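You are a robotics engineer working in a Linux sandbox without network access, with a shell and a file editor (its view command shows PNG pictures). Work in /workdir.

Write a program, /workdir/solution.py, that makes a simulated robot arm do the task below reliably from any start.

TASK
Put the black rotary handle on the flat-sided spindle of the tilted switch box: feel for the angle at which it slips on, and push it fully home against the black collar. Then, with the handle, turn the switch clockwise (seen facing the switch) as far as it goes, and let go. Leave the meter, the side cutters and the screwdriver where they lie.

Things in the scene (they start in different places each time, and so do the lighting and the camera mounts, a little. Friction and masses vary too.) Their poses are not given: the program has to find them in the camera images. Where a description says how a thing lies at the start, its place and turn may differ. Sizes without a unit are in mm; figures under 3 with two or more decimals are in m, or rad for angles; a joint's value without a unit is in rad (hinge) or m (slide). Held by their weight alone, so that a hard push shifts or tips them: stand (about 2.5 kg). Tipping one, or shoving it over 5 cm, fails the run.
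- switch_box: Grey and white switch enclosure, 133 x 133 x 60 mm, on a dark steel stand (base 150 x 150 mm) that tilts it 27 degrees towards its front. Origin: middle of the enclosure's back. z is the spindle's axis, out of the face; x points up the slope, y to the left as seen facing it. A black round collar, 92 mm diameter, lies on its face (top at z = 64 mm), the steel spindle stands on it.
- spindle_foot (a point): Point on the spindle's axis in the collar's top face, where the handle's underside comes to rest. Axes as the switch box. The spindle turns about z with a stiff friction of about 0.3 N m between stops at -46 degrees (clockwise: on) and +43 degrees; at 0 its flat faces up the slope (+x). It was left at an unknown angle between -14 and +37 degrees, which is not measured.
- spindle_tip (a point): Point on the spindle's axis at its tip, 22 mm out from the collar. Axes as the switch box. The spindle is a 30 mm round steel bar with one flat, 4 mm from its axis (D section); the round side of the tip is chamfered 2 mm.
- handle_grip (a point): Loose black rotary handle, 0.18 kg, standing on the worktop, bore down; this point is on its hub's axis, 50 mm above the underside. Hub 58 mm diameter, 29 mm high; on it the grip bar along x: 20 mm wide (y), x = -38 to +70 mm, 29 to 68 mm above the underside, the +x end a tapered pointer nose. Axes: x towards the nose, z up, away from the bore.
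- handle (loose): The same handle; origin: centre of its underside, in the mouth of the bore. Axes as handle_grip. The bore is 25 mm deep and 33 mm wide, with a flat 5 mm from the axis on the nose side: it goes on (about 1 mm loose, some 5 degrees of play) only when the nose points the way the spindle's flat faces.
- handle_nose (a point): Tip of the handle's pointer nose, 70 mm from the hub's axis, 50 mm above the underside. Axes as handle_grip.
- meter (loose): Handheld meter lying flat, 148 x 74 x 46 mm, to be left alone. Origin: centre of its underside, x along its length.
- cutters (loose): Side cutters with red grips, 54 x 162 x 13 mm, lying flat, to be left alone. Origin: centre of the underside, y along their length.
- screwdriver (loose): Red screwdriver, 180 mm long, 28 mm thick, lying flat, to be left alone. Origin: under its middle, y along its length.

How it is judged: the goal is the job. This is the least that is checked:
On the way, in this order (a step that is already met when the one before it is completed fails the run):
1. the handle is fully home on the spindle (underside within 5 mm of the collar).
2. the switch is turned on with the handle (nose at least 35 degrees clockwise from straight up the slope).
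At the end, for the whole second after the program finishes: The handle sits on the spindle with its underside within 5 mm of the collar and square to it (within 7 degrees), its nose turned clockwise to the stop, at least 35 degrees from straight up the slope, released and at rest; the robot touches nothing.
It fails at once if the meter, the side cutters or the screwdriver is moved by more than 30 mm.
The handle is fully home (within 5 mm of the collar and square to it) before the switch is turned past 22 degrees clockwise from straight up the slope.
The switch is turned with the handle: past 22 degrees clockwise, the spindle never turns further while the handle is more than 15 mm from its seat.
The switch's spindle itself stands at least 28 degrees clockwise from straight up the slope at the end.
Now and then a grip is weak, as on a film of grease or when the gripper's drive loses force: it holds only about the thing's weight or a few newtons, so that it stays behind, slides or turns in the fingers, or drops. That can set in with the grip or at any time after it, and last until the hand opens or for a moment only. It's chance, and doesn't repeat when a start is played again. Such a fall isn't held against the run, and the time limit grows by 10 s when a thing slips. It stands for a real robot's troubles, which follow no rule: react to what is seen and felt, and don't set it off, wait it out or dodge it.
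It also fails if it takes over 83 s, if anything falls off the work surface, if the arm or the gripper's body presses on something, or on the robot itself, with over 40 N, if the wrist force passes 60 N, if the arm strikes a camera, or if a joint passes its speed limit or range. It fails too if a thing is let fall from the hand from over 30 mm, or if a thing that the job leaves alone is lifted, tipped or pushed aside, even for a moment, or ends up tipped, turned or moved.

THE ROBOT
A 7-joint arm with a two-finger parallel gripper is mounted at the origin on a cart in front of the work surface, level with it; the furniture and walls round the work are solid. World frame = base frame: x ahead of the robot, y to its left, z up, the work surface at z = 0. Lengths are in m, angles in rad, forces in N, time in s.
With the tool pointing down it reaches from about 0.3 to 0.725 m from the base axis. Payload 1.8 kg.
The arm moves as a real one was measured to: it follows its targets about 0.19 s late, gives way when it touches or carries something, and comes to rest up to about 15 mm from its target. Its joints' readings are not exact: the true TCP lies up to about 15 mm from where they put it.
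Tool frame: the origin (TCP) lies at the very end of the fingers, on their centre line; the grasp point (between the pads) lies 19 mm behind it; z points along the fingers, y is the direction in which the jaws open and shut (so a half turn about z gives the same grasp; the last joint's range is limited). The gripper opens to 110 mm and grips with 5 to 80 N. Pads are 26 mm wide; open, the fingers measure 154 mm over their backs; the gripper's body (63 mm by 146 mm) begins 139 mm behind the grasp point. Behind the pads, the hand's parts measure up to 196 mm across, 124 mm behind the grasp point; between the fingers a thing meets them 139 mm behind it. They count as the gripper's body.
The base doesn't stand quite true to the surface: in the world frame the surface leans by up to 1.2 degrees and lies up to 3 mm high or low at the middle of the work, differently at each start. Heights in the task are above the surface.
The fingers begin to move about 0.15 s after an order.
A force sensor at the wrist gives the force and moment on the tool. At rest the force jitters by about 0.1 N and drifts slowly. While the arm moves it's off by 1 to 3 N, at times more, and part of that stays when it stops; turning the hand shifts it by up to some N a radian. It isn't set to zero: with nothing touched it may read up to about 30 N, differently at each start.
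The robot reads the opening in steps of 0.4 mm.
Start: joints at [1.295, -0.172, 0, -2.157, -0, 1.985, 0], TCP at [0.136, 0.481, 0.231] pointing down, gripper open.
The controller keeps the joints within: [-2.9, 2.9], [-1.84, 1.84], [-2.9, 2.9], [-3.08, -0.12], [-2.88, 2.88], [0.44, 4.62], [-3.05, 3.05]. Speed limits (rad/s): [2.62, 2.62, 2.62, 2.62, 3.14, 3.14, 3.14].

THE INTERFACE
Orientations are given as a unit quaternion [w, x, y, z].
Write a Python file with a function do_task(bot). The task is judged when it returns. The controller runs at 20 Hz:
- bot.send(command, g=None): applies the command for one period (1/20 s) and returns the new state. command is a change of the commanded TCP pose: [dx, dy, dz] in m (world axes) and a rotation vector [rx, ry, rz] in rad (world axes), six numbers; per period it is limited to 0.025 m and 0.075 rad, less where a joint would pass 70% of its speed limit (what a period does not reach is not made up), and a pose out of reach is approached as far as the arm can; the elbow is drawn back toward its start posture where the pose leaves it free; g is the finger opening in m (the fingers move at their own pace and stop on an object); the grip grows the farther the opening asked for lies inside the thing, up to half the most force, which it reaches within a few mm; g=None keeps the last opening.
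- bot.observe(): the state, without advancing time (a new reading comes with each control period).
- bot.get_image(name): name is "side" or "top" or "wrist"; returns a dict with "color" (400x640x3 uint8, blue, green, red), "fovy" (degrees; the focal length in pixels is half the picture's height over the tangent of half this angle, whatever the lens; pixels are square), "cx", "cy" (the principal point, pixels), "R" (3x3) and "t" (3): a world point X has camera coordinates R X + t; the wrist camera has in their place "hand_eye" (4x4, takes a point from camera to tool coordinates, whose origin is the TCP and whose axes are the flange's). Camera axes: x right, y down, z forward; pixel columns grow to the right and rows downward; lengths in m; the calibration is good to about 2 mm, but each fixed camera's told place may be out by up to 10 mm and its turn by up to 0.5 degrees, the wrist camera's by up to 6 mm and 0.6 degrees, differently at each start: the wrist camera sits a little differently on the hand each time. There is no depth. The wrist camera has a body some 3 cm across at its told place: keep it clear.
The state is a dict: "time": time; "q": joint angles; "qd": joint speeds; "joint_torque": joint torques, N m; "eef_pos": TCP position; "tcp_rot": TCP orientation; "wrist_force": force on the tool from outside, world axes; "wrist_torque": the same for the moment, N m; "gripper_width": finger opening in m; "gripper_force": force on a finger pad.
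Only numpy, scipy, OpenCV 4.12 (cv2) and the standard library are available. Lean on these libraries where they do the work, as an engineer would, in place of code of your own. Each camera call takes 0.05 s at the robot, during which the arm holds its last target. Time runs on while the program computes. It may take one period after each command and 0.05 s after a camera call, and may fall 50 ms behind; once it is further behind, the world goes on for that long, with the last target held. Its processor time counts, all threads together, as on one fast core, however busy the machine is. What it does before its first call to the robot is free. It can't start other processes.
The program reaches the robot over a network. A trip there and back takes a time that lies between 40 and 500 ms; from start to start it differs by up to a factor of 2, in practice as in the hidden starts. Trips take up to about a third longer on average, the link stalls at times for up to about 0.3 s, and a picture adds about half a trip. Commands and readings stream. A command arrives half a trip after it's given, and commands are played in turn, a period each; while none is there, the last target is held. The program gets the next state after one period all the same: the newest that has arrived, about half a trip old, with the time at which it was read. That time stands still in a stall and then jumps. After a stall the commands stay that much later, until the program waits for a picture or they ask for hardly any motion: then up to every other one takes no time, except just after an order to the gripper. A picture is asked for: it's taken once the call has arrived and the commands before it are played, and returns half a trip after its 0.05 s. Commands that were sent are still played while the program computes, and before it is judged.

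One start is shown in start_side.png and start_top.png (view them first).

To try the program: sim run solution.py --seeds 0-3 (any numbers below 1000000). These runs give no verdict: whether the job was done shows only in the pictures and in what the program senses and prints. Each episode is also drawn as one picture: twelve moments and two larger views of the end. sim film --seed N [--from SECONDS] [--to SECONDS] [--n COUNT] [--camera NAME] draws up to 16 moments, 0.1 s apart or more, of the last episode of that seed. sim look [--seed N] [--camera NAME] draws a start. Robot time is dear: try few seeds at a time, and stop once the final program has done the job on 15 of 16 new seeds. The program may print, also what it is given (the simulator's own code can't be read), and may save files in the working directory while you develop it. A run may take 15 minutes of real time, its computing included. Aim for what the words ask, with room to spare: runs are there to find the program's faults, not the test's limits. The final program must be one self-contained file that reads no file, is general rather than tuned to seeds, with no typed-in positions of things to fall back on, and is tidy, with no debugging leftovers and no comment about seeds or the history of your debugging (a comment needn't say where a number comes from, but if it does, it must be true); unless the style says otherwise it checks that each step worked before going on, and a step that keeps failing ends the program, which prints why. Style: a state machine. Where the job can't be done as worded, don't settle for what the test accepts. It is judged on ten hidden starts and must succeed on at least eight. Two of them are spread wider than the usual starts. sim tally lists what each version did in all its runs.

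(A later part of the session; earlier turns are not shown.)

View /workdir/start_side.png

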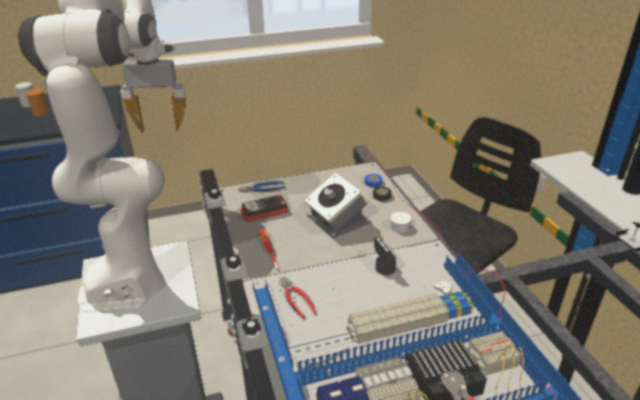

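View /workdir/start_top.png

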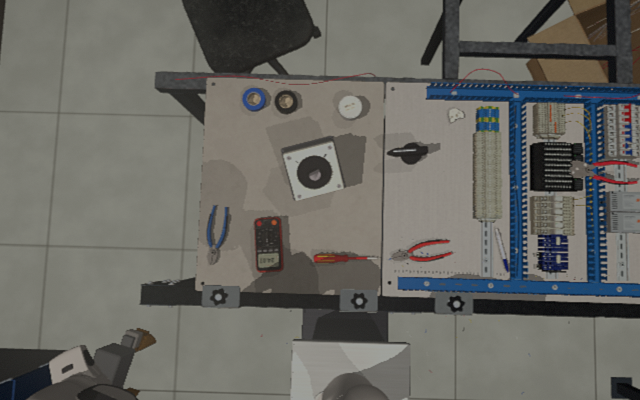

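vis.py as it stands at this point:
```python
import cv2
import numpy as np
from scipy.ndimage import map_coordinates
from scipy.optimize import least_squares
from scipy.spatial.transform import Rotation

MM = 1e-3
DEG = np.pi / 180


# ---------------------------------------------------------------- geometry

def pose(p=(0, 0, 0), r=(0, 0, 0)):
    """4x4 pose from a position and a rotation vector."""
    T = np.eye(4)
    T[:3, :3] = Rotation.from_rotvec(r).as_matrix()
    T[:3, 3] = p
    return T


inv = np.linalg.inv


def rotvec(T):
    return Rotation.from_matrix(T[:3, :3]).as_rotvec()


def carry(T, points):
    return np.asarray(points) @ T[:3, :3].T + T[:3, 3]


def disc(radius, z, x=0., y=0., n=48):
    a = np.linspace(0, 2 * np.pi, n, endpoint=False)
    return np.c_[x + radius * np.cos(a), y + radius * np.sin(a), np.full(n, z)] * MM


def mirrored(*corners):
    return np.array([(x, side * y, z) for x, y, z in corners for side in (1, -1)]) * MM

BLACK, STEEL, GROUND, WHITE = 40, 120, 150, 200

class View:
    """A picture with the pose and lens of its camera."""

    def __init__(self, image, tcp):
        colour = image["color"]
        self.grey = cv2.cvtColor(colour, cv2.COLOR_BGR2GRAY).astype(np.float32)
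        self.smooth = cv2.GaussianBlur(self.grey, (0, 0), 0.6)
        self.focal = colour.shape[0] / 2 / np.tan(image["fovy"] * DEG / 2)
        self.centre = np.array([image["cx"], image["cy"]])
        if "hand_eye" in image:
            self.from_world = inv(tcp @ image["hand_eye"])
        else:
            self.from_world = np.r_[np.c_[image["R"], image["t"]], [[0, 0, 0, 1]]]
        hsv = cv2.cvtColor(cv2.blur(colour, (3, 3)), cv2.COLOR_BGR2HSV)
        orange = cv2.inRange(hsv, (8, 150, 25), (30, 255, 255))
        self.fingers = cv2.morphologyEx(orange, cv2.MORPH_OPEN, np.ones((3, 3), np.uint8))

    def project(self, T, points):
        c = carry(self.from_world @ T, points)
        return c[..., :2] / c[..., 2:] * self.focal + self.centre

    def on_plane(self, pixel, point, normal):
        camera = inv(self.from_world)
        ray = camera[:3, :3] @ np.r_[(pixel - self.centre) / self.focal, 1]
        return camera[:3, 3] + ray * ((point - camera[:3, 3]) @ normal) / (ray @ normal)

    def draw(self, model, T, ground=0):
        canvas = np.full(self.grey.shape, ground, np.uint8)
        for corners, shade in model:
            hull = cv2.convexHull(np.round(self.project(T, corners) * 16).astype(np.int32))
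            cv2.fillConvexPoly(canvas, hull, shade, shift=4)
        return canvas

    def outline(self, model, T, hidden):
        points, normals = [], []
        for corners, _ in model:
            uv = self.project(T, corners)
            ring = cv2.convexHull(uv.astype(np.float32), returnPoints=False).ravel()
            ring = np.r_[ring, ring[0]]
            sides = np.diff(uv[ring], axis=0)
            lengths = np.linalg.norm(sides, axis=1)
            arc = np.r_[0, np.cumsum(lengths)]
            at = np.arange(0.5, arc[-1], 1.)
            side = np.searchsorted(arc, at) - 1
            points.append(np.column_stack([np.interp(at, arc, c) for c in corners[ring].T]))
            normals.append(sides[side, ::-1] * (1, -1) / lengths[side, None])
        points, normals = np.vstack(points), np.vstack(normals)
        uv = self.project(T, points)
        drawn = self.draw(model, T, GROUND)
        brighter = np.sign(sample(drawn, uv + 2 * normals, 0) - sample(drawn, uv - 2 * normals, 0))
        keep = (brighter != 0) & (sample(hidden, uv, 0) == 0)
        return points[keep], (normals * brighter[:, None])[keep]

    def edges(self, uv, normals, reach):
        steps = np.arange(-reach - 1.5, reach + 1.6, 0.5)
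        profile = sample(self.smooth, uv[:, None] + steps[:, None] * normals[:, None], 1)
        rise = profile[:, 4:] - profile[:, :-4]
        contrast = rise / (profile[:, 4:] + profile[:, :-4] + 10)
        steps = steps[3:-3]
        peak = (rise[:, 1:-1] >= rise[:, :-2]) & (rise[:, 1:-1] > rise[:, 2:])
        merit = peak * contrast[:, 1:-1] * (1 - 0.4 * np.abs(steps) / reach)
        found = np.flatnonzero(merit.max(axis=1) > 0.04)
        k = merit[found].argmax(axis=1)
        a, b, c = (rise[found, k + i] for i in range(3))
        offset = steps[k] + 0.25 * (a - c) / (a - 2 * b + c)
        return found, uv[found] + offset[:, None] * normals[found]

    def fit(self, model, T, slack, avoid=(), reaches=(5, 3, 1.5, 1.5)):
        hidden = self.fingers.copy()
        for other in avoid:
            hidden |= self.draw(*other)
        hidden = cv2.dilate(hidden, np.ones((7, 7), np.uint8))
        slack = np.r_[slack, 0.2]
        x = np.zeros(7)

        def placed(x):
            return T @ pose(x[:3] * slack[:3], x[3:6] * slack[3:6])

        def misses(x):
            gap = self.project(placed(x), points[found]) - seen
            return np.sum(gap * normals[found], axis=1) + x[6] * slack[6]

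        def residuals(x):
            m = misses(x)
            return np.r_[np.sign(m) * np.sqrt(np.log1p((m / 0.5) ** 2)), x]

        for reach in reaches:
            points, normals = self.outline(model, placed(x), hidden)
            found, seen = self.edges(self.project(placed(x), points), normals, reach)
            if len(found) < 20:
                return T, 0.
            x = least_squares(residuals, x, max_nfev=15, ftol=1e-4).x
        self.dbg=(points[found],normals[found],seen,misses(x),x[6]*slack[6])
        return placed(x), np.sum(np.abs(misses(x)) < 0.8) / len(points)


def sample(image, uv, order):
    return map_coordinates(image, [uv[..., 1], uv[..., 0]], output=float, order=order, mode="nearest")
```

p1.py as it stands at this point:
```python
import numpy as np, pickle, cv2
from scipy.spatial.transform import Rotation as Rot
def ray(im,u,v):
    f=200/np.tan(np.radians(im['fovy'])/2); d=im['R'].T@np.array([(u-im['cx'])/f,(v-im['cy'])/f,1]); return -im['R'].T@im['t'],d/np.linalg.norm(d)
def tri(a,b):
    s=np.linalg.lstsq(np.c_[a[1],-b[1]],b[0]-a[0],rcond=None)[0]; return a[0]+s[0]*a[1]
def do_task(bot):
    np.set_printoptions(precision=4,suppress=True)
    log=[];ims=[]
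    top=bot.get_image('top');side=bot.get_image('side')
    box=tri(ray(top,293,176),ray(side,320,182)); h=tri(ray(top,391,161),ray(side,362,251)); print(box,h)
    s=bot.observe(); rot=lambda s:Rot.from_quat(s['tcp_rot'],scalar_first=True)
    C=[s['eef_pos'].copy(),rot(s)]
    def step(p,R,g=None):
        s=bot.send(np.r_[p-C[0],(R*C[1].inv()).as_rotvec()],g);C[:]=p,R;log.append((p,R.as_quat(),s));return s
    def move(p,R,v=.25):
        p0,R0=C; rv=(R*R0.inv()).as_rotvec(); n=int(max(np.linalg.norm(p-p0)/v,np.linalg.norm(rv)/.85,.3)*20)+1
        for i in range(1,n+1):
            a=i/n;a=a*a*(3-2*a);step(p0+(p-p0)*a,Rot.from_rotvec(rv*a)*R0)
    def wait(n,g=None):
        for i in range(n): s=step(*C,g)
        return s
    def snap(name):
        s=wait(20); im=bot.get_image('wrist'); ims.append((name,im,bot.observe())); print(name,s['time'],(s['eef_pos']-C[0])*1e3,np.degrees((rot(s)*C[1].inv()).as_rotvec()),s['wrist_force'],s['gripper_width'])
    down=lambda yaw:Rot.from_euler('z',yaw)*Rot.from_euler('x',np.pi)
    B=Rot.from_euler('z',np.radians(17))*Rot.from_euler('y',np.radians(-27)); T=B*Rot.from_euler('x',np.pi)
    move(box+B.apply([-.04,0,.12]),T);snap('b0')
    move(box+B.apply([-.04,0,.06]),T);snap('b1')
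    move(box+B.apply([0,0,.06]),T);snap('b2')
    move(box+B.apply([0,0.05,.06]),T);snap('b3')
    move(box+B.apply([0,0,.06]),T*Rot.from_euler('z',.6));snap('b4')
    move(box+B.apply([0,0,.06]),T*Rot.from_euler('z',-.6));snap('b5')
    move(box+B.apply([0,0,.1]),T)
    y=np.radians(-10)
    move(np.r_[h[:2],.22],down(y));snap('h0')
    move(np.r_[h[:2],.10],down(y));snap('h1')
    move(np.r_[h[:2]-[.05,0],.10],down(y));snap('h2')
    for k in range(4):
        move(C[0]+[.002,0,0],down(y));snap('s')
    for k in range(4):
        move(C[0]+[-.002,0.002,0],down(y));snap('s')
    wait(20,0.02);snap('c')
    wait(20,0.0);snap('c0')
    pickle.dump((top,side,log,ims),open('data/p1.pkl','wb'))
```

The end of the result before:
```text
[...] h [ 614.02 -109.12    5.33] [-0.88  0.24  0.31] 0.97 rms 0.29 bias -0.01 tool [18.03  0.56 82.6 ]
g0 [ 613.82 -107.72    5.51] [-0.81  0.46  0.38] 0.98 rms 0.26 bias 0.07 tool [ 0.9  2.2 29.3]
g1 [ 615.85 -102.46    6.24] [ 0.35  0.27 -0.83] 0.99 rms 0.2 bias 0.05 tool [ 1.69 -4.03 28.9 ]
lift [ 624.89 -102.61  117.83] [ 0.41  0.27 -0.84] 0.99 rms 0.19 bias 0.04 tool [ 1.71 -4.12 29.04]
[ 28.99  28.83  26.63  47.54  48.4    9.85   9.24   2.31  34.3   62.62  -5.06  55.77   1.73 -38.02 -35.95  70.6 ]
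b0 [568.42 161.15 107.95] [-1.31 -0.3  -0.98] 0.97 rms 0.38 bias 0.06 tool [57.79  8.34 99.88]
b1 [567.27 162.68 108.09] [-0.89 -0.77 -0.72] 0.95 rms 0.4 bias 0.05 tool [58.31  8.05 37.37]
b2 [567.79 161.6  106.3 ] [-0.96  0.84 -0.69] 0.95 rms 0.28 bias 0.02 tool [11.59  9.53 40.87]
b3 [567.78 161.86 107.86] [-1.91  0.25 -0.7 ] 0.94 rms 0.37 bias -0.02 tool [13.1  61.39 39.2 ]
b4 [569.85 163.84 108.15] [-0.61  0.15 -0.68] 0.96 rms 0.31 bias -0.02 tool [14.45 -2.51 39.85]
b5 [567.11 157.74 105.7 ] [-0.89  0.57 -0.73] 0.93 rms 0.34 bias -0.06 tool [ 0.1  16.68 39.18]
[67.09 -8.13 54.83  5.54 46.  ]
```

```bash
cd /workdir; cat > solution.py <<'E'
"""Put the rotary handle on the switch's spindle and turn the switch on.

The top camera finds the switch and the handle roughly. The wrist camera then
measures both in its own frame, so that the errors of the arm and of the camera's
mount cancel. Slipping on, seating and the end stop are felt with the wrist sensor.
"""
from collections import Counter, deque

import cv2
import numpy as np
from numpy.linalg import inv, norm
from scipy.ndimage import map_coordinates
from scipy.optimize import least_squares
from scipy.spatial.transform import Rotation

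MM = 1e-3
DEG = np.pi / 180
PERIOD = 0.05
UP = np.array([0., 0., 1.])


# ---------------------------------------------------------------- geometry

def pose(p=(0, 0, 0), r=(0, 0, 0)):
    """4x4 pose from a position and a rotation vector."""
    T = np.eye(4)
    T[:3, :3] = Rotation.from_rotvec(r).as_matrix()
    T[:3, 3] = p
    return T


def spin(angle):
    return pose(r=angle * UP)


def rise(height):
    return pose(height * UP)


def placed_at(T, p):
    return pose(p - T[:3, 3]) @ T


def rotvec(T):
    return Rotation.from_matrix(T[:3, :3]).as_rotvec()


def difference(A, B):
    """The shift and turn, in world axes, that take pose B to pose A."""
    return np.r_[A[:3, 3] - B[:3, 3], rotvec(A @ inv(B))]


def displaced(T, d):
    return placed_at(pose(r=d[3:]) @ T, T[:3, 3] + d[:3])


def heading(T):
    return np.arctan2(T[1, 0] - T[0, 1], T[0, 0] + T[1, 1])


def lean(T):
    return np.arccos(np.clip(T[2, 2], -1, 1))


def bearing(T):
    return np.arctan2(T[1, 3], T[0, 3])


def wrap(angle):
    return (angle + np.pi) % (2 * np.pi) - np.pi


FLIP = pose(r=(np.pi, 0, 0))  # between a frame with z up and the tool pointing down


# ---------------------------------------------------------------- shapes
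# A model is a list of convex parts (corners, shade), drawn in order.

def disc(radius, z, x=0., y=0.):
    a = np.linspace(0, 2 * np.pi, 48, endpoint=False)
    return np.c_[x + radius * np.cos(a), y + radius * np.sin(a), np.full(a.size, z)] * MM


def mirrored(*corners):
    return np.array([(x, side * y, z) for x, y, z in corners for side in (1, -1)]) * MM


BLACK, STEEL, GROUND, WHITE = 40, 120, 150, 190

STRIPE = (mirrored((-5, 1.75, 68.3), (56, 1.75, 68.3)), WHITE)
HANDLE = [(np.r_[disc(29, 0), disc(29, 27)], BLACK),
          (mirrored((-37.5, 9.9, 29), (47.5, 9.9, 29), (70.8, 2.4, 35),
                    (-36.2, 9.3, 68), (48.4, 9.3, 68), (70.8, 2.4, 61)), BLACK),
          STRIPE]

# The switch's frame has the axes of the box and its origin at the spindle's foot.
COLLAR = (np.r_[disc(46, -4), disc(46, 0)], BLACK)
SPINDLE = (np.minimum(np.r_[disc(15, 0), disc(15, 20), disc(13, 22)], (4 * MM, 1, 1)), STEEL)
SWITCH = [(mirrored((66.9, 66.9, -8), (-66.9, 66.9, -8)), WHITE),
          *[(disc(5.5, -3.5, x, y), STEEL) for x in (-54.6, 54.6) for y in (-54.6, 54.6)],
          COLLAR]
SLOPE = pose(r=(0, -27 * DEG, 0))
COLLAR_HEIGHT = 102 * MM
SPINDLE_LENGTH = 22 * MM
FLAT_RANGE = (-14 * DEG, 37 * DEG)
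STOP_ANGLE = -46 * DEG


# ---------------------------------------------------------------- vision

def sample(image, uv, order):
    return map_coordinates(image, [uv[..., 1], uv[..., 0]], output=float, order=order, mode="nearest")


def slack(shift, roll, pitch, yaw):
    """How far a guessed pose may be out, from mm and degrees."""
    return np.r_[np.full(3, shift * MM), np.array([roll, pitch, yaw]) * DEG]


class View:
    """A picture, with the pose and lens of its camera."""

    def __init__(self, image, tcp):
        colour = image["color"]
        self.tcp = tcp
        self.grey = cv2.GaussianBlur(cv2.cvtColor(colour, cv2.COLOR_BGR2GRAY).astype(np.float32), (0, 0), 0.6)
        self.focal = colour.shape[0] / 2 / np.tan(image["fovy"] * DEG / 2)
        self.centre = np.array([image["cx"], image["cy"]])
        if "hand_eye" in image:
            self.from_world = inv(tcp @ image["hand_eye"])
        else:
            self.from_world = np.r_[np.c_[image["R"], image["t"]], [[0, 0, 0, 1]]]
        self.camera = inv(self.from_world)
        hsv = cv2.cvtColor(cv2.blur(colour, (3, 3)), cv2.COLOR_BGR2HSV)
        orange = cv2.inRange(hsv, (8, 150, 25), (30, 255, 255))
        self.fingers = cv2.morphologyEx(orange, cv2.MORPH_OPEN, np.ones((3, 3), np.uint8))

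    def project(self, T, points):
        M = self.from_world @ T
        c = points @ M[:3, :3].T + M[:3, 3]
        return c[..., :2] / c[..., 2:] * self.focal + self.centre

    def at_height(self, uv, z):
        """The world points at height z that the pixels uv show."""
        ray = (uv - self.centre) / self.focal @ self.camera[:3, :2].T + self.camera[:3, 2]
        return self.camera[:3, 3] + ray * (z - self.camera[2, 3]) / ray[..., 2:]

    def draw(self, model, T, ground=0):
        canvas = np.full(self.grey.shape, ground, np.uint8)
        for corners, shade in model:
            hull = cv2.convexHull(np.round(self.project(T, corners) * 16).astype(np.int32))
            cv2.fillConvexPoly(canvas, hull, shade, shift=4)
        return canvas

    def search(self, model, guesses, allowed):
        """Slide drawings of the guessed poses level over the places that allowed(points)
        accepts. Returns the best pose and its correlation with the picture."""
        middle = np.mean([corners.mean(axis=0) for corners, _ in model], axis=0)
        height = (guesses[0] @ pose(middle))[2, 3]
        pixels = np.dstack(np.indices(self.grey.shape)[::-1])
        region = allowed(self.at_height(pixels, height)).astype(np.uint8)
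        left, top, width, depth = cv2.boundingRect(region)
        region = region[top:top + depth, left:left + width]
        picture = np.sqrt(self.grey)
        best = guesses[0], 0.
        for T in guesses:
            drawn = self.draw(model, T)
            mask = cv2.dilate(drawn, cv2.getStructuringElement(cv2.MORPH_ELLIPSE, (11, 11)))
            x, y, w, h = cv2.boundingRect(mask)
            if w == 0 or width == 0:
                continue
            template = np.where(drawn > 0, drawn, GROUND)[y:y + h, x:x + w].astype(np.float32)
            anchor = np.round(self.project(T, middle))
            size = np.array([width + w - 1, depth + h - 1])
            corner = np.array([left + x, top + y]) - anchor
            patch = cv2.getRectSubPix(picture, size.tolist(), (corner + (size - 1) / 2).tolist())
            scores = cv2.matchTemplate(patch, template, cv2.TM_CCOEFF_NORMED, mask=mask[y:y + h, x:x + w])
            _, score, _, at = cv2.minMaxLoc(np.nan_to_num(scores, posinf=0, neginf=0), region)
            if score > best[1]:
                shift = self.at_height(np.add(at, (left, top)), height) - self.at_height(anchor, height)
                best = pose(shift) @ T, score
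        return best

    def outline(self, model, T, hidden):
        """Model points, a pixel apart, on the visible edges, with normals towards the brighter side."""
        points, normals = [], []
        for corners, _ in model:
            uv = self.project(T, corners)
            ring = cv2.convexHull(uv.astype(np.float32), returnPoints=False).ravel()
            ring = np.r_[ring, ring[0]]
            sides = np.diff(uv[ring], axis=0)
            lengths = norm(sides, axis=1)
            arc = np.r_[0, np.cumsum(lengths)]
            at = np.arange(0.5, arc[-1])
            side = np.searchsorted(arc, at) - 1
            points.append(np.column_stack([np.interp(at, arc, c) for c in corners[ring].T]))
            normals.append(sides[side, ::-1] * (1, -1) / lengths[side, None])
        points, normals = np.vstack(points), np.vstack(normals)
        uv = self.project(T, points)
        drawn = self.draw(model, T, GROUND)
        brighter = np.sign(sample(drawn, uv + 2 * normals, 0) - sample(drawn, uv - 2 * normals, 0))
        keep = (brighter != 0) & (sample(hidden, uv, 0) == 0)
        return points[keep], (normals * brighter[:, None])[keep]

    def edges(self, uv, normals, reach):
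        """Look along each normal for a step from dark to bright. Returns which were found, and where."""
        steps = np.arange(-reach - 1.5, reach + 1.6, 0.5)
        profile = sample(self.grey, uv[:, None] + steps[:, None] * normals[:, None], 1)
        slope = profile[:, 4:] - profile[:, :-4]
        contrast = slope / (profile[:, 4:] + profile[:, :-4] + 10)
        steps = steps[3:-3]
        peak = (slope[:, 1:-1] >= slope[:, :-2]) & (slope[:, 1:-1] > slope[:, 2:])
        merit = peak * contrast[:, 1:-1] * (1 - 0.4 * np.abs(steps) / reach)
        found = np.flatnonzero(merit.max(axis=1) > 0.04)
        k = merit[found].argmax(axis=1)
        a, b, c = (slope[found, k + i] for i in range(3))
        offset = steps[k] + 0.25 * (a - c) / (a - 2 * b + c)
        return found, uv[found] + offset[:, None] * normals[found]

    def fit(self, model, guess, spread, avoid=(), reaches=(6, 4, 2, 1.5)):
        """Fit the model's edges to the picture, away from the fingers and the (model, pose)
        pairs in avoid. Returns the pose and the share of the outline that lies on an edge."""
        hidden = self.fingers.copy()
        for other in avoid:
            hidden |= self.draw(*other)
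        hidden = cv2.dilate(hidden, np.ones((7, 7), np.uint8))
        x = np.zeros(7)  # the pose in units of its spread, and how far bright bleeds into dark

        def fitted(x):
            return guess @ pose(x[:3] * spread[:3], x[3:6] * spread[3:])

        def misses(x):
            gap = self.project(fitted(x), points[found]) - seen
            return np.sum(gap * normals[found], axis=1) + 0.2 * x[6]

        def residuals(x):
            m = misses(x)
            return np.r_[np.sign(m) * np.sqrt(np.log1p((m / 0.5) ** 2)), x]

        for reach in reaches:
            points, normals = self.outline(model, fitted(x), hidden)
            found, seen = self.edges(self.project(fitted(x), points), normals, reach)
            if len(found) < 20:
                return guess, 0.
            x = least_squares(residuals, x, max_nfev=12, ftol=1e-3).x
        return fitted(x), np.sum(np.abs(misses(x)) < 0.8) / len(points)


def near(T, radius):
    return lambda points: norm(points[..., :2] - T[:2, 3], axis=-1) < radius


def within_reach(points):
    distance = norm(points[..., :2], axis=-1)
    return (points[..., 0] > 0.3) & (distance < 0.76)


def turned_about(T, angles):
    return [displaced(T, np.r_[0, 0, 0, angle * DEG * UP]) for angle in angles]


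# ---------------------------------------------------------------- the arm

# Modified Denavit-Hartenberg rows (a, d, alpha), and rough figures for the drives.
LINKS = [(0, .333, 0), (0, 0, -90), (0, .316, 90), (.0825, 0, 90), (-.0825, .384, -90), (0, 0, 90), (.088, 0, 90)]
FLANGE_TO_TCP = 0.241
JOINT_STIFFNESS = np.diag([40, 30, 50, 25, 35, 25, 10])
FLANGE_STIFFNESS = np.diag([400, 400, 400, 15, 15, 15])
DITHER_TORQUE = np.array([0.8, 1.8, 0.8, 1.6, -0.8, -1.0, 0.5])
DITHER_WAVE = (0, 1, 0, -1)
WRIST_RANGE = 164 * DEG  # the tool's heading either side of straight out from the base


def jacobian(q, point):
    T, columns = np.eye(4), []
    for (a, d, alpha), angle in zip(LINKS, q):
        T = T @ pose((a, 0, 0), (alpha * DEG, 0, 0)) @ pose(d * UP, angle * UP)
        columns.append(np.r_[np.cross(T[:3, 2], point - T[:3, 3]), T[:3, 2]])
    return np.transpose(columns)


def wrist_angle(tcp):
    return wrap(heading(tcp @ FLIP) - bearing(tcp))


def within_wrist_range(tcp):
    """The nearest tool pose that the last joint can turn to."""
    angle = wrist_angle(tcp)
    return tcp @ spin(angle - np.clip(angle, -WRIST_RANGE, WRIST_RANGE))


def to_path_space(tcp):
    """Position, swing from the vertical and heading: straight lines here keep the wrist in range."""
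    yaw = bearing(tcp) + wrist_angle(tcp)
    return np.r_[tcp[:3, 3], rotvec(tcp @ FLIP @ spin(-yaw)), yaw]


def from_path_space(v):
    return pose(v[:3], v[3:6]) @ spin(v[6]) @ FLIP


class Arm:
    """Streams targets to the soft arm. For fine work a slight dither frees its joints
    of stiction, and an integrated trim takes out its sag."""

    def __init__(self, bot):
        self.bot = bot
        self.state = bot.observe()
        self.goal = self.sent = self.tcp
        self.trim = np.zeros(6)
        self.dither = np.zeros(6)
        self.tare = np.zeros(6)
        self.opening = None
        self.ticks = 0
        self.goals = deque([self.goal], maxlen=7)  # reaches back about as far as the arm lags
        self.wrenches = deque(maxlen=len(DITHER_WAVE))

    @property
    def tcp(self):
        return pose(self.state["eef_pos"], Rotation.from_quat(self.state["tcp_rot"], scalar_first=True).as_rotvec())

    @property
    def width(self):
        return self.state["gripper_width"]

    @property
    def wrench(self):
        return np.mean(self.wrenches, axis=0) - self.tare

    def zero_sensor(self):
        self.tare = np.mean(self.wrenches, axis=0)

    def set_dither(self, on):
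        q, tcp = self.state["q"], self.tcp
        flange = jacobian(q, (tcp @ rise(-FLANGE_TO_TCP))[:3, 3])
        stiffness = flange.T @ FLANGE_STIFFNESS @ flange + JOINT_STIFFNESS
        self.dither = on * jacobian(q, tcp[:3, 3]) @ np.linalg.solve(stiffness, DITHER_TORQUE)

    def step(self, goal=None, servo=None):
        """One period. servo is a 6x6 projection on the directions in which errors are trimmed away."""
        if goal is not None:
            self.goal = goal
        self.goals.append(self.goal)
        self.ticks += 1
        target = displaced(self.goal, self.trim + self.dither * DITHER_WAVE[self.ticks % len(DITHER_WAVE)])
        command = difference(target, self.sent)
        command /= max(1, norm(command[:3]) / 0.022, norm(command[3:]) / 0.072)
        self.sent = displaced(self.sent, command)
        before = self.state["time"]
        self.state = self.bot.send(command, self.opening)
        self.wrenches.append(np.r_[self.state["wrist_force"], self.state["wrist_torque"]])
        if servo is not None and self.state["time"] > before:
            error = np.clip(difference(self.goals[0], self.tcp), -slack(5, 2, 2, 2), slack(5, 2, 2, 2))
            self.trim = np.clip(self.trim + 1.6 * PERIOD * servo @ error, -slack(25, 5, 5, 5), slack(25, 5, 5, 5))

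    def wait(self, seconds):
        for _ in range(round(seconds / PERIOD)):
            self.step()

    def move(self, *goals, speed=0.25, stop=None):
        """Move smoothly through the goals. Returns False if stop() ended the move early."""
        path = np.array([to_path_space(T) for T in (self.goal, *goals)])
        legs = np.diff(path, axis=0)
        times = np.maximum(norm(legs[:, :3], axis=1) / speed, norm(legs[:, 3:], axis=1) / 1.25)
        times = np.r_[0, np.cumsum(np.maximum(times, PERIOD))]
        window = np.linspace(-0.3, 0, 7)
        for t in np.arange(PERIOD, times[-1] - window[0] + PERIOD, PERIOD):
            self.step(from_path_space(np.array([np.interp(t + window, times, c).mean() for c in path.T])))
            if stop and stop():
                return False
        return True

    def settle(self, tolerance, seconds, stop=None):
        """Trim until the arm stays on its goal. Returns whether it does."""
        self.set_dither(True)
        errors = deque(maxlen=len(DITHER_WAVE))
        for _ in range(round(seconds / PERIOD)):
            self.step(servo=np.eye(6))
            error = difference(self.goal, self.tcp)
            errors.append(max(norm(error[:3]), 0.05 * norm(error[3:])))
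            if stop and stop():
                return False
            if len(errors) == errors.maxlen and max(errors) < tolerance:
                return True
        return False

    def relax(self):
        """Take the target to where the arm is, so that it presses on nothing."""
        self.set_dither(False)
        self.goal = displaced(self.goal, self.trim)
        self.trim = np.zeros(6)
        self.move(self.tcp, speed=0.1)

    def set_fingers(self, opening):
        """Order an opening and wait for the fingers to come to rest."""
        self.opening = opening
        start, widths = self.state["time"], {}
        while self.state["time"] < start + 3:
            self.step()
            widths[self.state["time"]] = self.width
            if self.state["time"] > start + 0.7 and np.ptp(list(widths.values())[-4:]) < 0.5 * MM:
                break

    def look(self, camera="wrist"):
        while DITHER_WAVE[self.ticks % len(DITHER_WAVE)]:
            self.step()
        image = self.bot.get_image(camera)
        self.state = self.bot.observe()
        return View(image, self.tcp)


# ---------------------------------------------------------------- the job

GRASP = pose((3 * MM, 0, 36 * MM)) @ FLIP  # the tool in the handle's frame
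WIDE, AJAR = 110 * MM, 60 * MM
TRAVEL_HEIGHT = 0.21
HOVER = SPINDLE_LENGTH + 9 * MM
ENTERED = SPINDLE_LENGTH - 8 * MM
# Where successive tries aim the bore, in mm along and across the flat's normal. They
# favour the flat's side, since only the round side has a chamfer to guide the bore.
AIMS = [(1, 0), (2.8, 0), (-0.8, 0), (1.5, 2), (1.5, -2), (4.5, 0)]
FEEL_FORCE, SEAT_FORCE, TURN_FORCE = 5, 15, 7
STOP_TORQUE = 0.65


class Failure(Exception):
    pass


def state(tries):
    """Marks a method as a state that may be entered so many times. It returns the next state."""
    def mark(method):
        method.tries = tries
        return method
    return mark


class Job:
    def __init__(self, bot):
        self.arm = Arm(bot)
        self.parked = self.arm.tcp
        self.switch = None  # pose of the spindle's foot
        self.flat = None  # angle of the spindle's flat from straight up the slope
        self.handle = None  # pose of the handle when last seen out of the hand
        self.grip = None  # pose of the handle in the tool's frame
        self.misses = 0
        self.stop_felt = False
        self.trouble = ""

    def run(self):
        visits = Counter()
        current = self.find_switch
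        while current:
            visits[current] += 1
            if visits[current] > current.tries:
                raise Failure(f"{current.__name__} was tried {current.tries} times; last trouble: {self.trouble}")
            self.say(current.__name__)
            current = current()

    # ---- helpers

    def say(self, text):
        print(f"{self.arm.state['time']:5.1f} s  {text}")

    def retry(self, trouble, then):
        self.trouble = trouble
        self.say(f"  trouble: {trouble}")
        return then

    def travel(self, goal, stop=None):
        """Go to a pose by way of a height that clears everything on the bench."""
        self.arm.set_dither(False)
        start = self.arm.goal
        if norm(goal[:2, 3] - start[:2, 3]) < 0.04 and norm(difference(goal, start)[3:]) < 0.3:
            return self.arm.move(goal, stop=stop)
        over = [rise(max(0, TRAVEL_HEIGHT - T[2, 3])) @ T for T in (start, goal)]
        return self.arm.move(*over, goal, stop=stop)

    def hand_empty(self):
        return self.arm.width < 12 * MM

    def bar_held(self):
        return 15 * MM < self.arm.width < 22 * MM

    def bumped(self):
        return norm(self.arm.wrench[:3]) > 8

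    def on_spindle(self):
        """The held handle's pose in the switch's frame."""
        return inv(self.switch) @ self.arm.tcp @ self.grip

    def press(self, force, twist=0., servo=None):
        """One period of pressing along the spindle while turning the handle at twist rad/s."""
        arm, axis = self.arm, self.switch[:3, 2]
        speed = np.clip(2.2 * (arm.wrench[:3] @ axis - force), -18, 18) * MM
        hub = pose((self.grip[0, 3], 0, 0))
        hub = placed_at(self.switch, (arm.goal @ hub)[:3, 3])
        arm.step(pose(axis * speed * PERIOD) @ hub @ spin(twist * PERIOD) @ inv(hub) @ arm.goal, servo)

    def see_switch(self, view, handle):
        """Refit the switch, part of which the handle hides."""
        switch, quality = view.fit(SWITCH, self.switch, slack(6, 0.4, 0.4, 1), [(HANDLE, handle)], (8, 5, 2, 1.5))
        self.say(f"  DBG switch q {quality:.2f} {difference(inv(self.switch) @ switch, np.eye(4)) / slack(1, 1, 1, 1)}")
        if quality > 0.45:
            self.switch = switch
        return quality > 0.45

    def see_grip(self, view):
        """Refit the handle in the hand, in front of the switch. Returns how far it has slid, or None if unseen."""
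        held = view.tcp @ self.grip
        seen, quality = view.fit([STRIPE], held, slack(3, 0.3, 0.3, 1), reaches=(4, 2, 1.5))
        drift = np.abs(view.project(seen, STRIPE[0]) - view.project(held, STRIPE[0])).max()
        self.say(f"  DBG stripe q {quality:.2f} drift {drift:.2f}")
        if quality > 0.9 and drift < 1:
            return 0.
        pivot = inv(self.grip) @ rise(-19 * MM)
        guesses = [held @ pivot @ pose((0, 0, z * MM), (0, pitch * DEG, 0)) @ inv(pivot)
                   for z, pitch in ((0, 0), (12, 0), (5, 12), (5, -12), (15, 25), (15, -25))]
        seen, quality = max((view.fit(HANDLE, T, slack(6, 0.5, 6, 2), [([COLLAR], self.switch)]) for T in guesses),
                            key=lambda result: result[1])
        self.say(f"  DBG regrip q {quality:.2f} {difference(inv(held) @ seen, np.eye(4)) / slack(1, 1, 1, 1)}")
        if quality < 0.65:
            return None
        self.grip = inv(view.tcp) @ seen
        return norm(seen[:3, 3] - held[:3, 3])

    def grip_usable(self):
        error = GRASP @ self.grip
        return norm(error[:3, 3]) < 15 * MM and lean(error) < 8 * DEG

    # ---- states

    @state(tries=3)
    def find_switch(self):
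        view = self.arm.look("top")
        guess = placed_at(SLOPE, view.at_height(view.centre, COLLAR_HEIGHT))
        model = SWITCH + [SPINDLE]
        rough, _ = view.search(model, turned_about(guess, range(-40, 41, 20)), within_reach)
        guesses = turned_about(placed_at(SLOPE, rough[:3, 3]), range(-45, 46, 3))
        self.switch, score = view.search(model, guesses, near(rough, 0.03))
        self.say(f"  DBG {score:.2f} {self.switch[:3, 3] / MM} {heading(self.switch) / DEG:.0f}")
        if score < 0.55:
            return self.retry("the top camera shows no switch box", self.find_switch)
        return self.find_handle

    @state(tries=5)
    def find_handle(self):
        view = self.arm.look("top")
        guess = pose(view.at_height(view.centre, 0))
        rough, _ = view.search(HANDLE[:2], turned_about(guess, range(0, 360, 15)),
                               lambda p: within_reach(p) & ~near(self.switch, 0.08)(p))
        self.handle, score = view.search(HANDLE[:2], turned_about(rough, range(0, 360, 6)), near(rough, 0.05))
        self.say(f"  DBG {score:.2f} {self.handle[:3, 3] / MM} {heading(self.handle) / DEG:.0f}")
        if score < 0.55:
            return self.retry("the top camera shows no handle", self.find_handle)
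        return self.inspect_switch if self.flat is None else self.inspect_handle

    @state(tries=4)
    def inspect_switch(self):
        """Look down the spindle to measure the switch and the angle of the flat."""
        self.travel(self.switch @ pose((-0.07, 0.015, 0.07)) @ FLIP)
        self.arm.wait(0.5)
        view = self.arm.look()
        rough, _ = view.search(SWITCH + [SPINDLE], turned_about(self.switch, (-5, 0, 5)), near(self.switch, 0.05))
        rough, _ = view.fit(SWITCH, rough, slack(20, 0.5, 0.5, 5), reaches=(10, 6, 3))
        upright = placed_at(spin(heading(rough @ inv(SLOPE))) @ SLOPE, rough[:3, 3])
        switch, quality = view.fit(SWITCH, upright, slack(10, 1, 1, 3))
        if quality < 0.5:
            return self.retry("the wrist camera can't make out the switch", self.inspect_switch)
        self.switch = switch
        angles = np.arange(FLAT_RANGE[0], FLAT_RANGE[1], 5 * DEG)
        rough, _ = view.search([(disc(22, 0), BLACK), SPINDLE], [switch @ spin(a) for a in angles], near(switch, 0.012))
        rough = placed_at(rough, switch[:3, 3])
        spindle, quality2 = view.fit([COLLAR, SPINDLE], rough, slack(1, 1, 1, 15), reaches=(4, 3, 2, 1.5))
        self.flat = np.clip(heading(inv(switch) @ spindle), *FLAT_RANGE)
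        self.say(f"  DBG q {quality:.2f} {quality2:.2f} {switch[:3, 3] / MM} {rotvec(inv(upright) @ switch) / DEG} rough {heading(inv(switch) @ rough) / DEG:.0f}")
        self.say(f"  the flat faces about {self.flat / DEG:.0f} degrees")
        return self.inspect_handle

    @state(tries=7)
    def inspect_handle(self):
        self.arm.opening = WIDE
        self.travel(within_wrist_range(self.handle @ pose((-0.015, 0, 0.06)) @ GRASP))
        self.arm.wait(0.5)
        view = self.arm.look()
        rough, score = view.search(HANDLE, turned_about(self.handle, range(0, 360, 10)), near(self.handle, 0.06))
        handle, quality = view.fit(HANDLE, rough, slack(15, 1, 1, 8), reaches=(8, 5, 3, 1.5))
        self.say(f"  DBG {score:.2f} q {quality:.2f} {handle[:3, 3] / MM} {heading(handle) / DEG:.0f}")
        if quality < 0.65:
            return self.retry("no standing handle under the wrist camera", self.park)
        self.handle = handle
        return self.grasp

    @state(tries=5)
    def grasp(self):
        arm = self.arm
        goal = within_wrist_range(self.handle @ GRASP)
        arm.opening = AJAR
        self.travel(rise(0.045) @ goal)
        arm.zero_sensor()
        if not arm.move(goal, speed=0.08, stop=self.bumped):
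            return self.retry("the fingers met something on the way down", self.let_go)
        arm.settle(1.5 * MM, 1.5, stop=self.bumped)
        arm.set_dither(False)
        arm.set_fingers(0)
        if not self.bar_held():
            return self.retry("the fingers did not close on the grip bar", self.let_go)
        return self.lift

    @state(tries=5)
    def lift(self):
        """Raise the handle a little, see that it comes along, and measure how it sits in the hand."""
        arm = self.arm
        expected = placed_at(FLIP, (inv(arm.tcp) @ self.handle)[:3, 3] * (1, 0, 1))
        arm.move(rise(0.025) @ arm.goal, speed=0.1)
        arm.wait(0.3)
        view = arm.look()
        rough, _ = view.search([STRIPE], [view.tcp @ expected], near(view.tcp @ expected @ pose((0.025, 0, 0)), 0.0001))
        held, quality = view.fit(HANDLE, view.tcp @ expected, slack(6, 0.5, 1, 1), reaches=(10, 6, 3, 1.5, 1.5))
        self.grip = inv(view.tcp) @ held
        self.say(f"  DBG q {quality:.2f} {self.grip[:3, 3] / MM} exp {expected[:3, 3] / MM} {rotvec(self.grip @ FLIP) / DEG} {arm.state['gripper_force']:.1f}")
        if quality < 0.65 or not self.bar_held() or self.grip[2, 3] > expected[2, 3] + 6 * MM:
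            return self.retry("the handle did not come up with the hand", self.set_down)
        return self.carry

    @state(tries=5)
    def carry(self):
        goal = self.switch @ spin(self.flat) @ rise(HOVER + 0.015) @ inv(self.grip)
        if not self.travel(goal, stop=self.hand_empty):
            return self.retry("the handle fell out of the hand", self.park)
        self.arm.wait(0.3)
        return self.align

    @state(tries=10)
    def align(self):
        """Hold the bore just off the spindle's tip, by eye."""
        arm = self.arm
        aim = spin(self.flat) @ pose(np.r_[np.multiply(AIMS[self.misses % len(AIMS)], MM), HOVER])
        for _ in range(3):
            view = arm.look()
            if self.hand_empty():
                return self.retry("the handle fell out of the hand", self.release)
            if self.see_grip(view) is None or not self.grip_usable():
                return self.retry("the handle has slipped in the fingers", self.set_down)
            if not self.see_switch(view, view.tcp @ self.grip):
                return self.retry("the switch can't be made out behind the handle", self.align)
            close = norm(self.on_spindle()[:3, 3] - aim[:3, 3]) < 2 * MM
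            arm.move(self.switch @ aim @ inv(self.grip), speed=0.06)
            ok = arm.settle(0.6 * MM if close else 1.2 * MM, 3)
            self.say(f"  DBG settled {ok} {difference(self.on_spindle(), aim) / slack(1, 1, 1, 1)}")
            if close:
                return self.slip_on
        return self.retry("the arm does not settle over the spindle", self.align)

    @state(tries=8)
    def slip_on(self):
        """Touch the spindle lightly; if the bore is held up, turn it to and fro until it drops on."""
        arm, axis = self.arm, self.switch[:3, 2]
        across = np.eye(6)
        across[:3, :3] -= np.outer(axis, axis)
        arm.zero_sensor()
        swing = (9 + 6 * self.misses) * DEG
        turns = deque(np.clip(self.flat + np.array([swing, -swing, 0]), FLAT_RANGE[0] - 4 * DEG, FLAT_RANGE[1] + 4 * DEG))
        touched = 0
        for _ in range(round(14 / PERIOD)):
            if self.hand_empty():
                return self.retry("the handle fell out of the hand", self.release)
            if self.on_spindle()[2, 3] < ENTERED:
                self.say(f"  slipped on at {heading(self.on_spindle()) / DEG:.0f} degrees")
                self.say(f"  DBG touched {touched} {(spin(-self.flat) @ self.on_spindle())[:3, 3] / MM}")
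                return self.push_home
            touched += arm.wrench[:3] @ axis > 0.6 * FEEL_FORCE
            to_go = turns[0] - heading(inv(self.switch) @ arm.goal @ self.grip)
            if abs(to_go) < 1 * DEG:
                turns.popleft()
                if not turns:
                    break
            self.press(FEEL_FORCE, np.sign(to_go) * 14 * DEG * (touched > 8), None if touched else across)
        self.misses += 1
        self.say(f"  DBG stuck {(spin(-self.flat) @ self.on_spindle())[:3, 3] / MM}")
        arm.move(pose(axis * (HOVER - self.on_spindle()[2, 3])) @ arm.tcp, speed=0.05)
        arm.wait(0.3)
        return self.retry("the bore did not slip onto the spindle", self.align)

    @state(tries=7)
    def push_home(self):
        arm, axis = self.arm, self.switch[:3, 2]
        arm.set_dither(True)
        heights = deque(maxlen=8)
        for _ in range(round(5 / PERIOD)):
            self.press(SEAT_FORCE)
            heights.append(self.on_spindle()[2, 3])
            if arm.wrench[:3] @ axis > 0.8 * SEAT_FORCE and len(heights) == heights.maxlen and np.ptp(heights) < 0.5 * MM:
                break
        view = arm.look()
        self.say(f"  DBG felt {(spin(-self.flat) @ self.on_spindle())[:3, 3] / MM} {arm.wrench[:3] @ self.switch[:3, :3]}")
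        if self.see_grip(view) is None or not self.see_switch(view, view.tcp @ self.grip):
            return self.retry("the handle slipped while it was pushed", self.release)
        seat = self.on_spindle()
        self.say(f"  {seat[2, 3] / MM:.1f} mm off the collar, {lean(seat) / DEG:.1f} degrees off square")
        self.say(f"  DBG seen {(spin(-self.flat) @ seat)[:3, 3] / MM}")
        if seat[2, 3] > 3.5 * MM or lean(seat) > 5 * DEG or not self.grip_usable():
            return self.retry("the handle did not go fully home", self.release)
        return self.turn

    @state(tries=5)
    def turn(self):
        """Turn clockwise, slowly at the end, until the stop is felt."""
        arm, axis = self.arm, self.switch[:3, 2]
        arm.set_dither(False)
        self.stop_felt = False
        rate = 0.
        while (asked := heading(inv(self.switch) @ arm.goal @ self.grip)) > STOP_ANGLE - 18 * DEG:
            rate = min(rate + 4 * DEG, np.clip(2.5 * (asked - STOP_ANGLE), 5 * DEG, 35 * DEG))
            self.press(TURN_FORCE, -rate)
            angle, torque = heading(self.on_spindle()), arm.wrench[3:] @ axis
            if not self.bar_held():
                return self.retry("the handle turned in the fingers", self.release)
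            if torque > STOP_TORQUE and angle < STOP_ANGLE + 2 * DEG:
                self.stop_felt = True
                self.say(f"  stop felt at {angle / DEG:.1f} degrees, {torque:.2f} N m")
                return self.release
            if torque > 2 * STOP_TORQUE or norm(arm.wrench[:3]) > 30:
                return self.retry("the handle binds short of the stop", self.release)
        return self.retry("no stop was felt", self.release)

    @state(tries=7)
    def release(self):
        arm = self.arm
        arm.relax()
        arm.set_fingers(AJAR)
        arm.opening = WIDE
        self.handle = arm.tcp @ self.grip
        arm.move(arm.goal @ rise(-0.05), speed=0.1)
        arm.wait(0.5)
        return self.verify

    @state(tries=7)
    def verify(self):
        """With the hand clear, see how the handle sits on the switch."""
        view = self.arm.look()
        self.see_switch(view, self.handle)
        angle = heading(inv(self.switch) @ self.handle)
        guesses = [self.switch @ spin(angle + a * DEG) @ rise(z)
                   for z in (0, SPINDLE_LENGTH) for a in (0, 8, -8, 16, 26)]
        quality = 0.
        for guess in guesses:
            handle, share = view.fit(HANDLE, guess, slack(4, 2, 2, 8), [([COLLAR], self.switch)])
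            if share > quality:
                self.handle, quality = handle, share
            if quality > 0.85:
                break
        seat = inv(self.switch) @ self.handle
        self.say(f"  DBG q {quality:.2f} {seat[:3, 3] / MM}")
        if quality < 0.6:
            return self.retry("the handle is not on the spindle", self.park)
        self.say(f"  nose at {heading(seat) / DEG:.1f} degrees, {seat[2, 3] / MM:.1f} mm off the collar, "
                 f"{lean(seat) / DEG:.1f} degrees off square")
        if seat[2, 3] > 3.5 * MM or lean(seat) > 5 * DEG:
            return self.retry("the handle is not fully home", self.regrip)
        if heading(seat) > STOP_ANGLE + 4 * DEG or not self.stop_felt:
            return self.retry("the switch is not at its stop", self.regrip)
        self.say("done: the handle is home and the switch is on")
        return None

    # ---- recovery states

    @state(tries=4)
    def regrip(self):
        """Take a fresh grip of the handle where it sits on the spindle."""
        arm = self.arm
        seat = inv(self.switch) @ self.handle
        self.grip = placed_at(FLIP, inv(GRASP)[:3, 3] + (0, self.grip[1, 3], 0))
        goal = self.handle @ inv(self.grip)
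        arm.opening = AJAR
        arm.move(goal @ rise(-0.045))
        arm.zero_sensor()
        if not arm.move(goal, speed=0.08, stop=self.bumped):
            return self.retry("the fingers met something on the way down", self.release)
        arm.settle(1.2 * MM, 2, stop=self.bumped)
        arm.set_dither(False)
        arm.zero_sensor()
        arm.set_fingers(0)
        if not self.bar_held() or self.see_grip(arm.look()) is None:
            return self.retry("the fingers did not close on the grip bar", self.release)
        if seat[2, 3] < ENTERED:
            return self.push_home
        arm.move(arm.goal @ rise(seat[2, 3] - HOVER - 0.01), speed=0.05)
        arm.wait(0.3)
        return self.align

    @state(tries=4)
    def set_down(self):
        """Stand the handle where it was picked up, to grip it anew."""
        arm = self.arm
        goal = within_wrist_range(self.handle @ GRASP)
        if norm(goal[:2, 3] - arm.goal[:2, 3]) > 0.02:
            if not self.travel(rise(0.04) @ goal, stop=self.hand_empty):
                return self.retry("the handle fell out of the hand", self.park)
            arm.wait(0.3)
        arm.zero_sensor()
        arm.move(goal, speed=0.04, stop=lambda: arm.wrench[2] > 4)
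        return self.let_go

    @state(tries=5)
    def let_go(self):
        self.arm.relax()
        self.arm.set_fingers(AJAR)
        self.arm.move(rise(0.05) @ self.arm.goal)
        return self.inspect_handle

    @state(tries=3)
    def park(self):
        """Take the arm out of the top camera's way."""
        self.arm.opening = WIDE
        self.travel(self.parked)
        return self.find_handle


def do_task(bot):
    np.set_printoptions(precision=1, suppress=True)  # DBG
    cv2.setNumThreads(1)
    job = Job(bot)
    try:
        job.run()
    except Failure as failure:
        job.arm.relax()
        job.say(f"giving up: {failure}")
E
sed -i '/rough, _ = view.search(\[STRIPE\]/d' solution.py
python3 - <<'E'
s=open('solution.py').read()
s=s.replace('''        rough, _ = view.search([(disc(22, 0), BLACK), SPINDLE], [switch @ spin(a) for a in angles], near(switch, 0.012))
        rough = placed_at(rough, switch[:3, 3])
''','''        rough = max((switch @ spin(a) for a in angles), key=lambda T: cv2.mean(view.grey, view.draw([SPINDLE], T))[0])
''')
open('solution.py','w').write(s)
E
cat > harness.txt <<'E'

import pickle as _pk
_do=do_task
class _Rec:
    def __init__(s,b): s.b=b;s.log=[];s.ims=[]
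    def observe(s): return s.b.observe()
    def send(s,c,g=None):
        st=s.b.send(c,g);j=_J[0];s.log.append((st,j.arm.goal,j.arm.trim,j.switch,j.grip,j.arm.tare,g));return st
    def get_image(s,n):
        im=s.b.get_image(n);j=_J[0];s.ims.append((n,im,s.b.observe(),j.switch,j.grip,j.handle));return im
_J=[];_i=Job.__init__
def _init(self,b): _J[:]=[self];_i(self,b)
Job.__init__=_init
def do_task(bot):
    r=_Rec(bot)
    try: _do(r)
    finally:
        n='%d'%(r.ims[0][1]['cx']*1000%100000)
        w=[(round(l[0]['time'],1),round(l[0]['gripper_force'],1)) for i,l in enumerate(r.log) if i>25 and all(k[6]==0 for k in r.log[i-25:i+1]) and l[0]['gripper_force']<25]
        print('rec',n,'weak',w[:2],w[-1:]);_pk.dump((r.log,r.ims),open(f'data/r{n}.pkl','wb'))
E
cat > t_top.py <<'E'
from solution import *
import pickle,time
np.set_printoptions(precision=1,suppress=True)
top=pickle.load(open('data/p1.pkl','rb'))[0];st=pickle.load(open('data/p1.pkl','rb'))[3][0][2]
class B:
    def observe(s): return st
    def get_image(s,n): return dict(top,color=cv2.imread(f))
for f in ['start_top.png']+[f'pics/look_{i}.png' for i in [1,2,3,*range(6,18)]]:
    j=Job(B());t=time.process_time();j.say=lambda x:print(x,end='');j.find_switch();j.find_handle();print(' ',f,round(time.process_time()-t,2))
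E
python3 t_top.py
```

```text
  DBG 0.79 [566.9 114.8 102. ] 12  DBG 0.81 [ 625.7 -148.     0. ] 96  start_top.png 0.89
  DBG 0.86 [557.6 168.4 102. ] 15  DBG 0.81 [602.5 -88.3   0. ] -9  pics/look_1.png 0.87
  DBG 0.81 [ 546.4 -157.5  102. ] 21  DBG 0.72 [527.8 106.8   0. ] -156  pics/look_2.png 0.84
  DBG 0.83 [524.3 161.3 102. ] 0  DBG 0.82 [ 581.5 -198.     0. ] 66  pics/look_3.png 0.84
  DBG 0.84 [ 582.9 -128.   102. ] -15  DBG 0.84 [596.2 162.    0. ] 135  pics/look_6.png 0.83
  DBG 0.80 [511.7 166.5 102. ] -9  DBG 0.83 [ 544.2 -167.3    0. ] 66  pics/look_7.png 0.82
  DBG 0.78 [ 561.9 -152.9  102. ] 24  DBG 0.85 [673.4  85.5   0. ] 105  pics/look_8.png 0.82
  DBG 0.85 [551.5 252.5 102. ] -9  DBG 0.85 [640.  -97.2   0. ] 174  pics/look_9.png 0.85
  DBG 0.80 [537.3 -96.1 102. ] 12  DBG 0.85 [542.1 152.1   0. ] -51  pics/look_10.png 0.85
  DBG 0.83 [586.5 206.3 102. ] 6  DBG 0.83 [ 654.6 -192.     0. ] 144  pics/look_11.png 0.82
  DBG 0.78 [ 608.3 -144.1  102. ] 45  DBG 0.85 [551.8  93.    0. ] 66  pics/look_12.png 0.84
  DBG 0.87 [ 498.2 -143.3  102. ] -18  DBG 0.80 [560.9 146.5   0. ] 66  pics/look_13.png 0.83
  DBG 0.81 [547.1 153.3 102. ] -12  DBG 0.83 [548.4 -89.6   0. ] -39  pics/look_14.png 0.84
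  DBG 0.82 [533.3 232.3 102. ] -9  DBG 0.86 [ 607.7 -239.1    0. ] 111  pics/look_15.png 0.84
  DBG 0.85 [557.8 176.1 102. ] 12  DBG 0.77 [ 515.6 -254.8    0. ] 141  pics/look_16.png 0.82
  DBG 0.82 [ 578.  -115.1  102. ] -15  DBG 0.87 [545.9 211.    0. ] -90  pics/look_17.png 0.8
```

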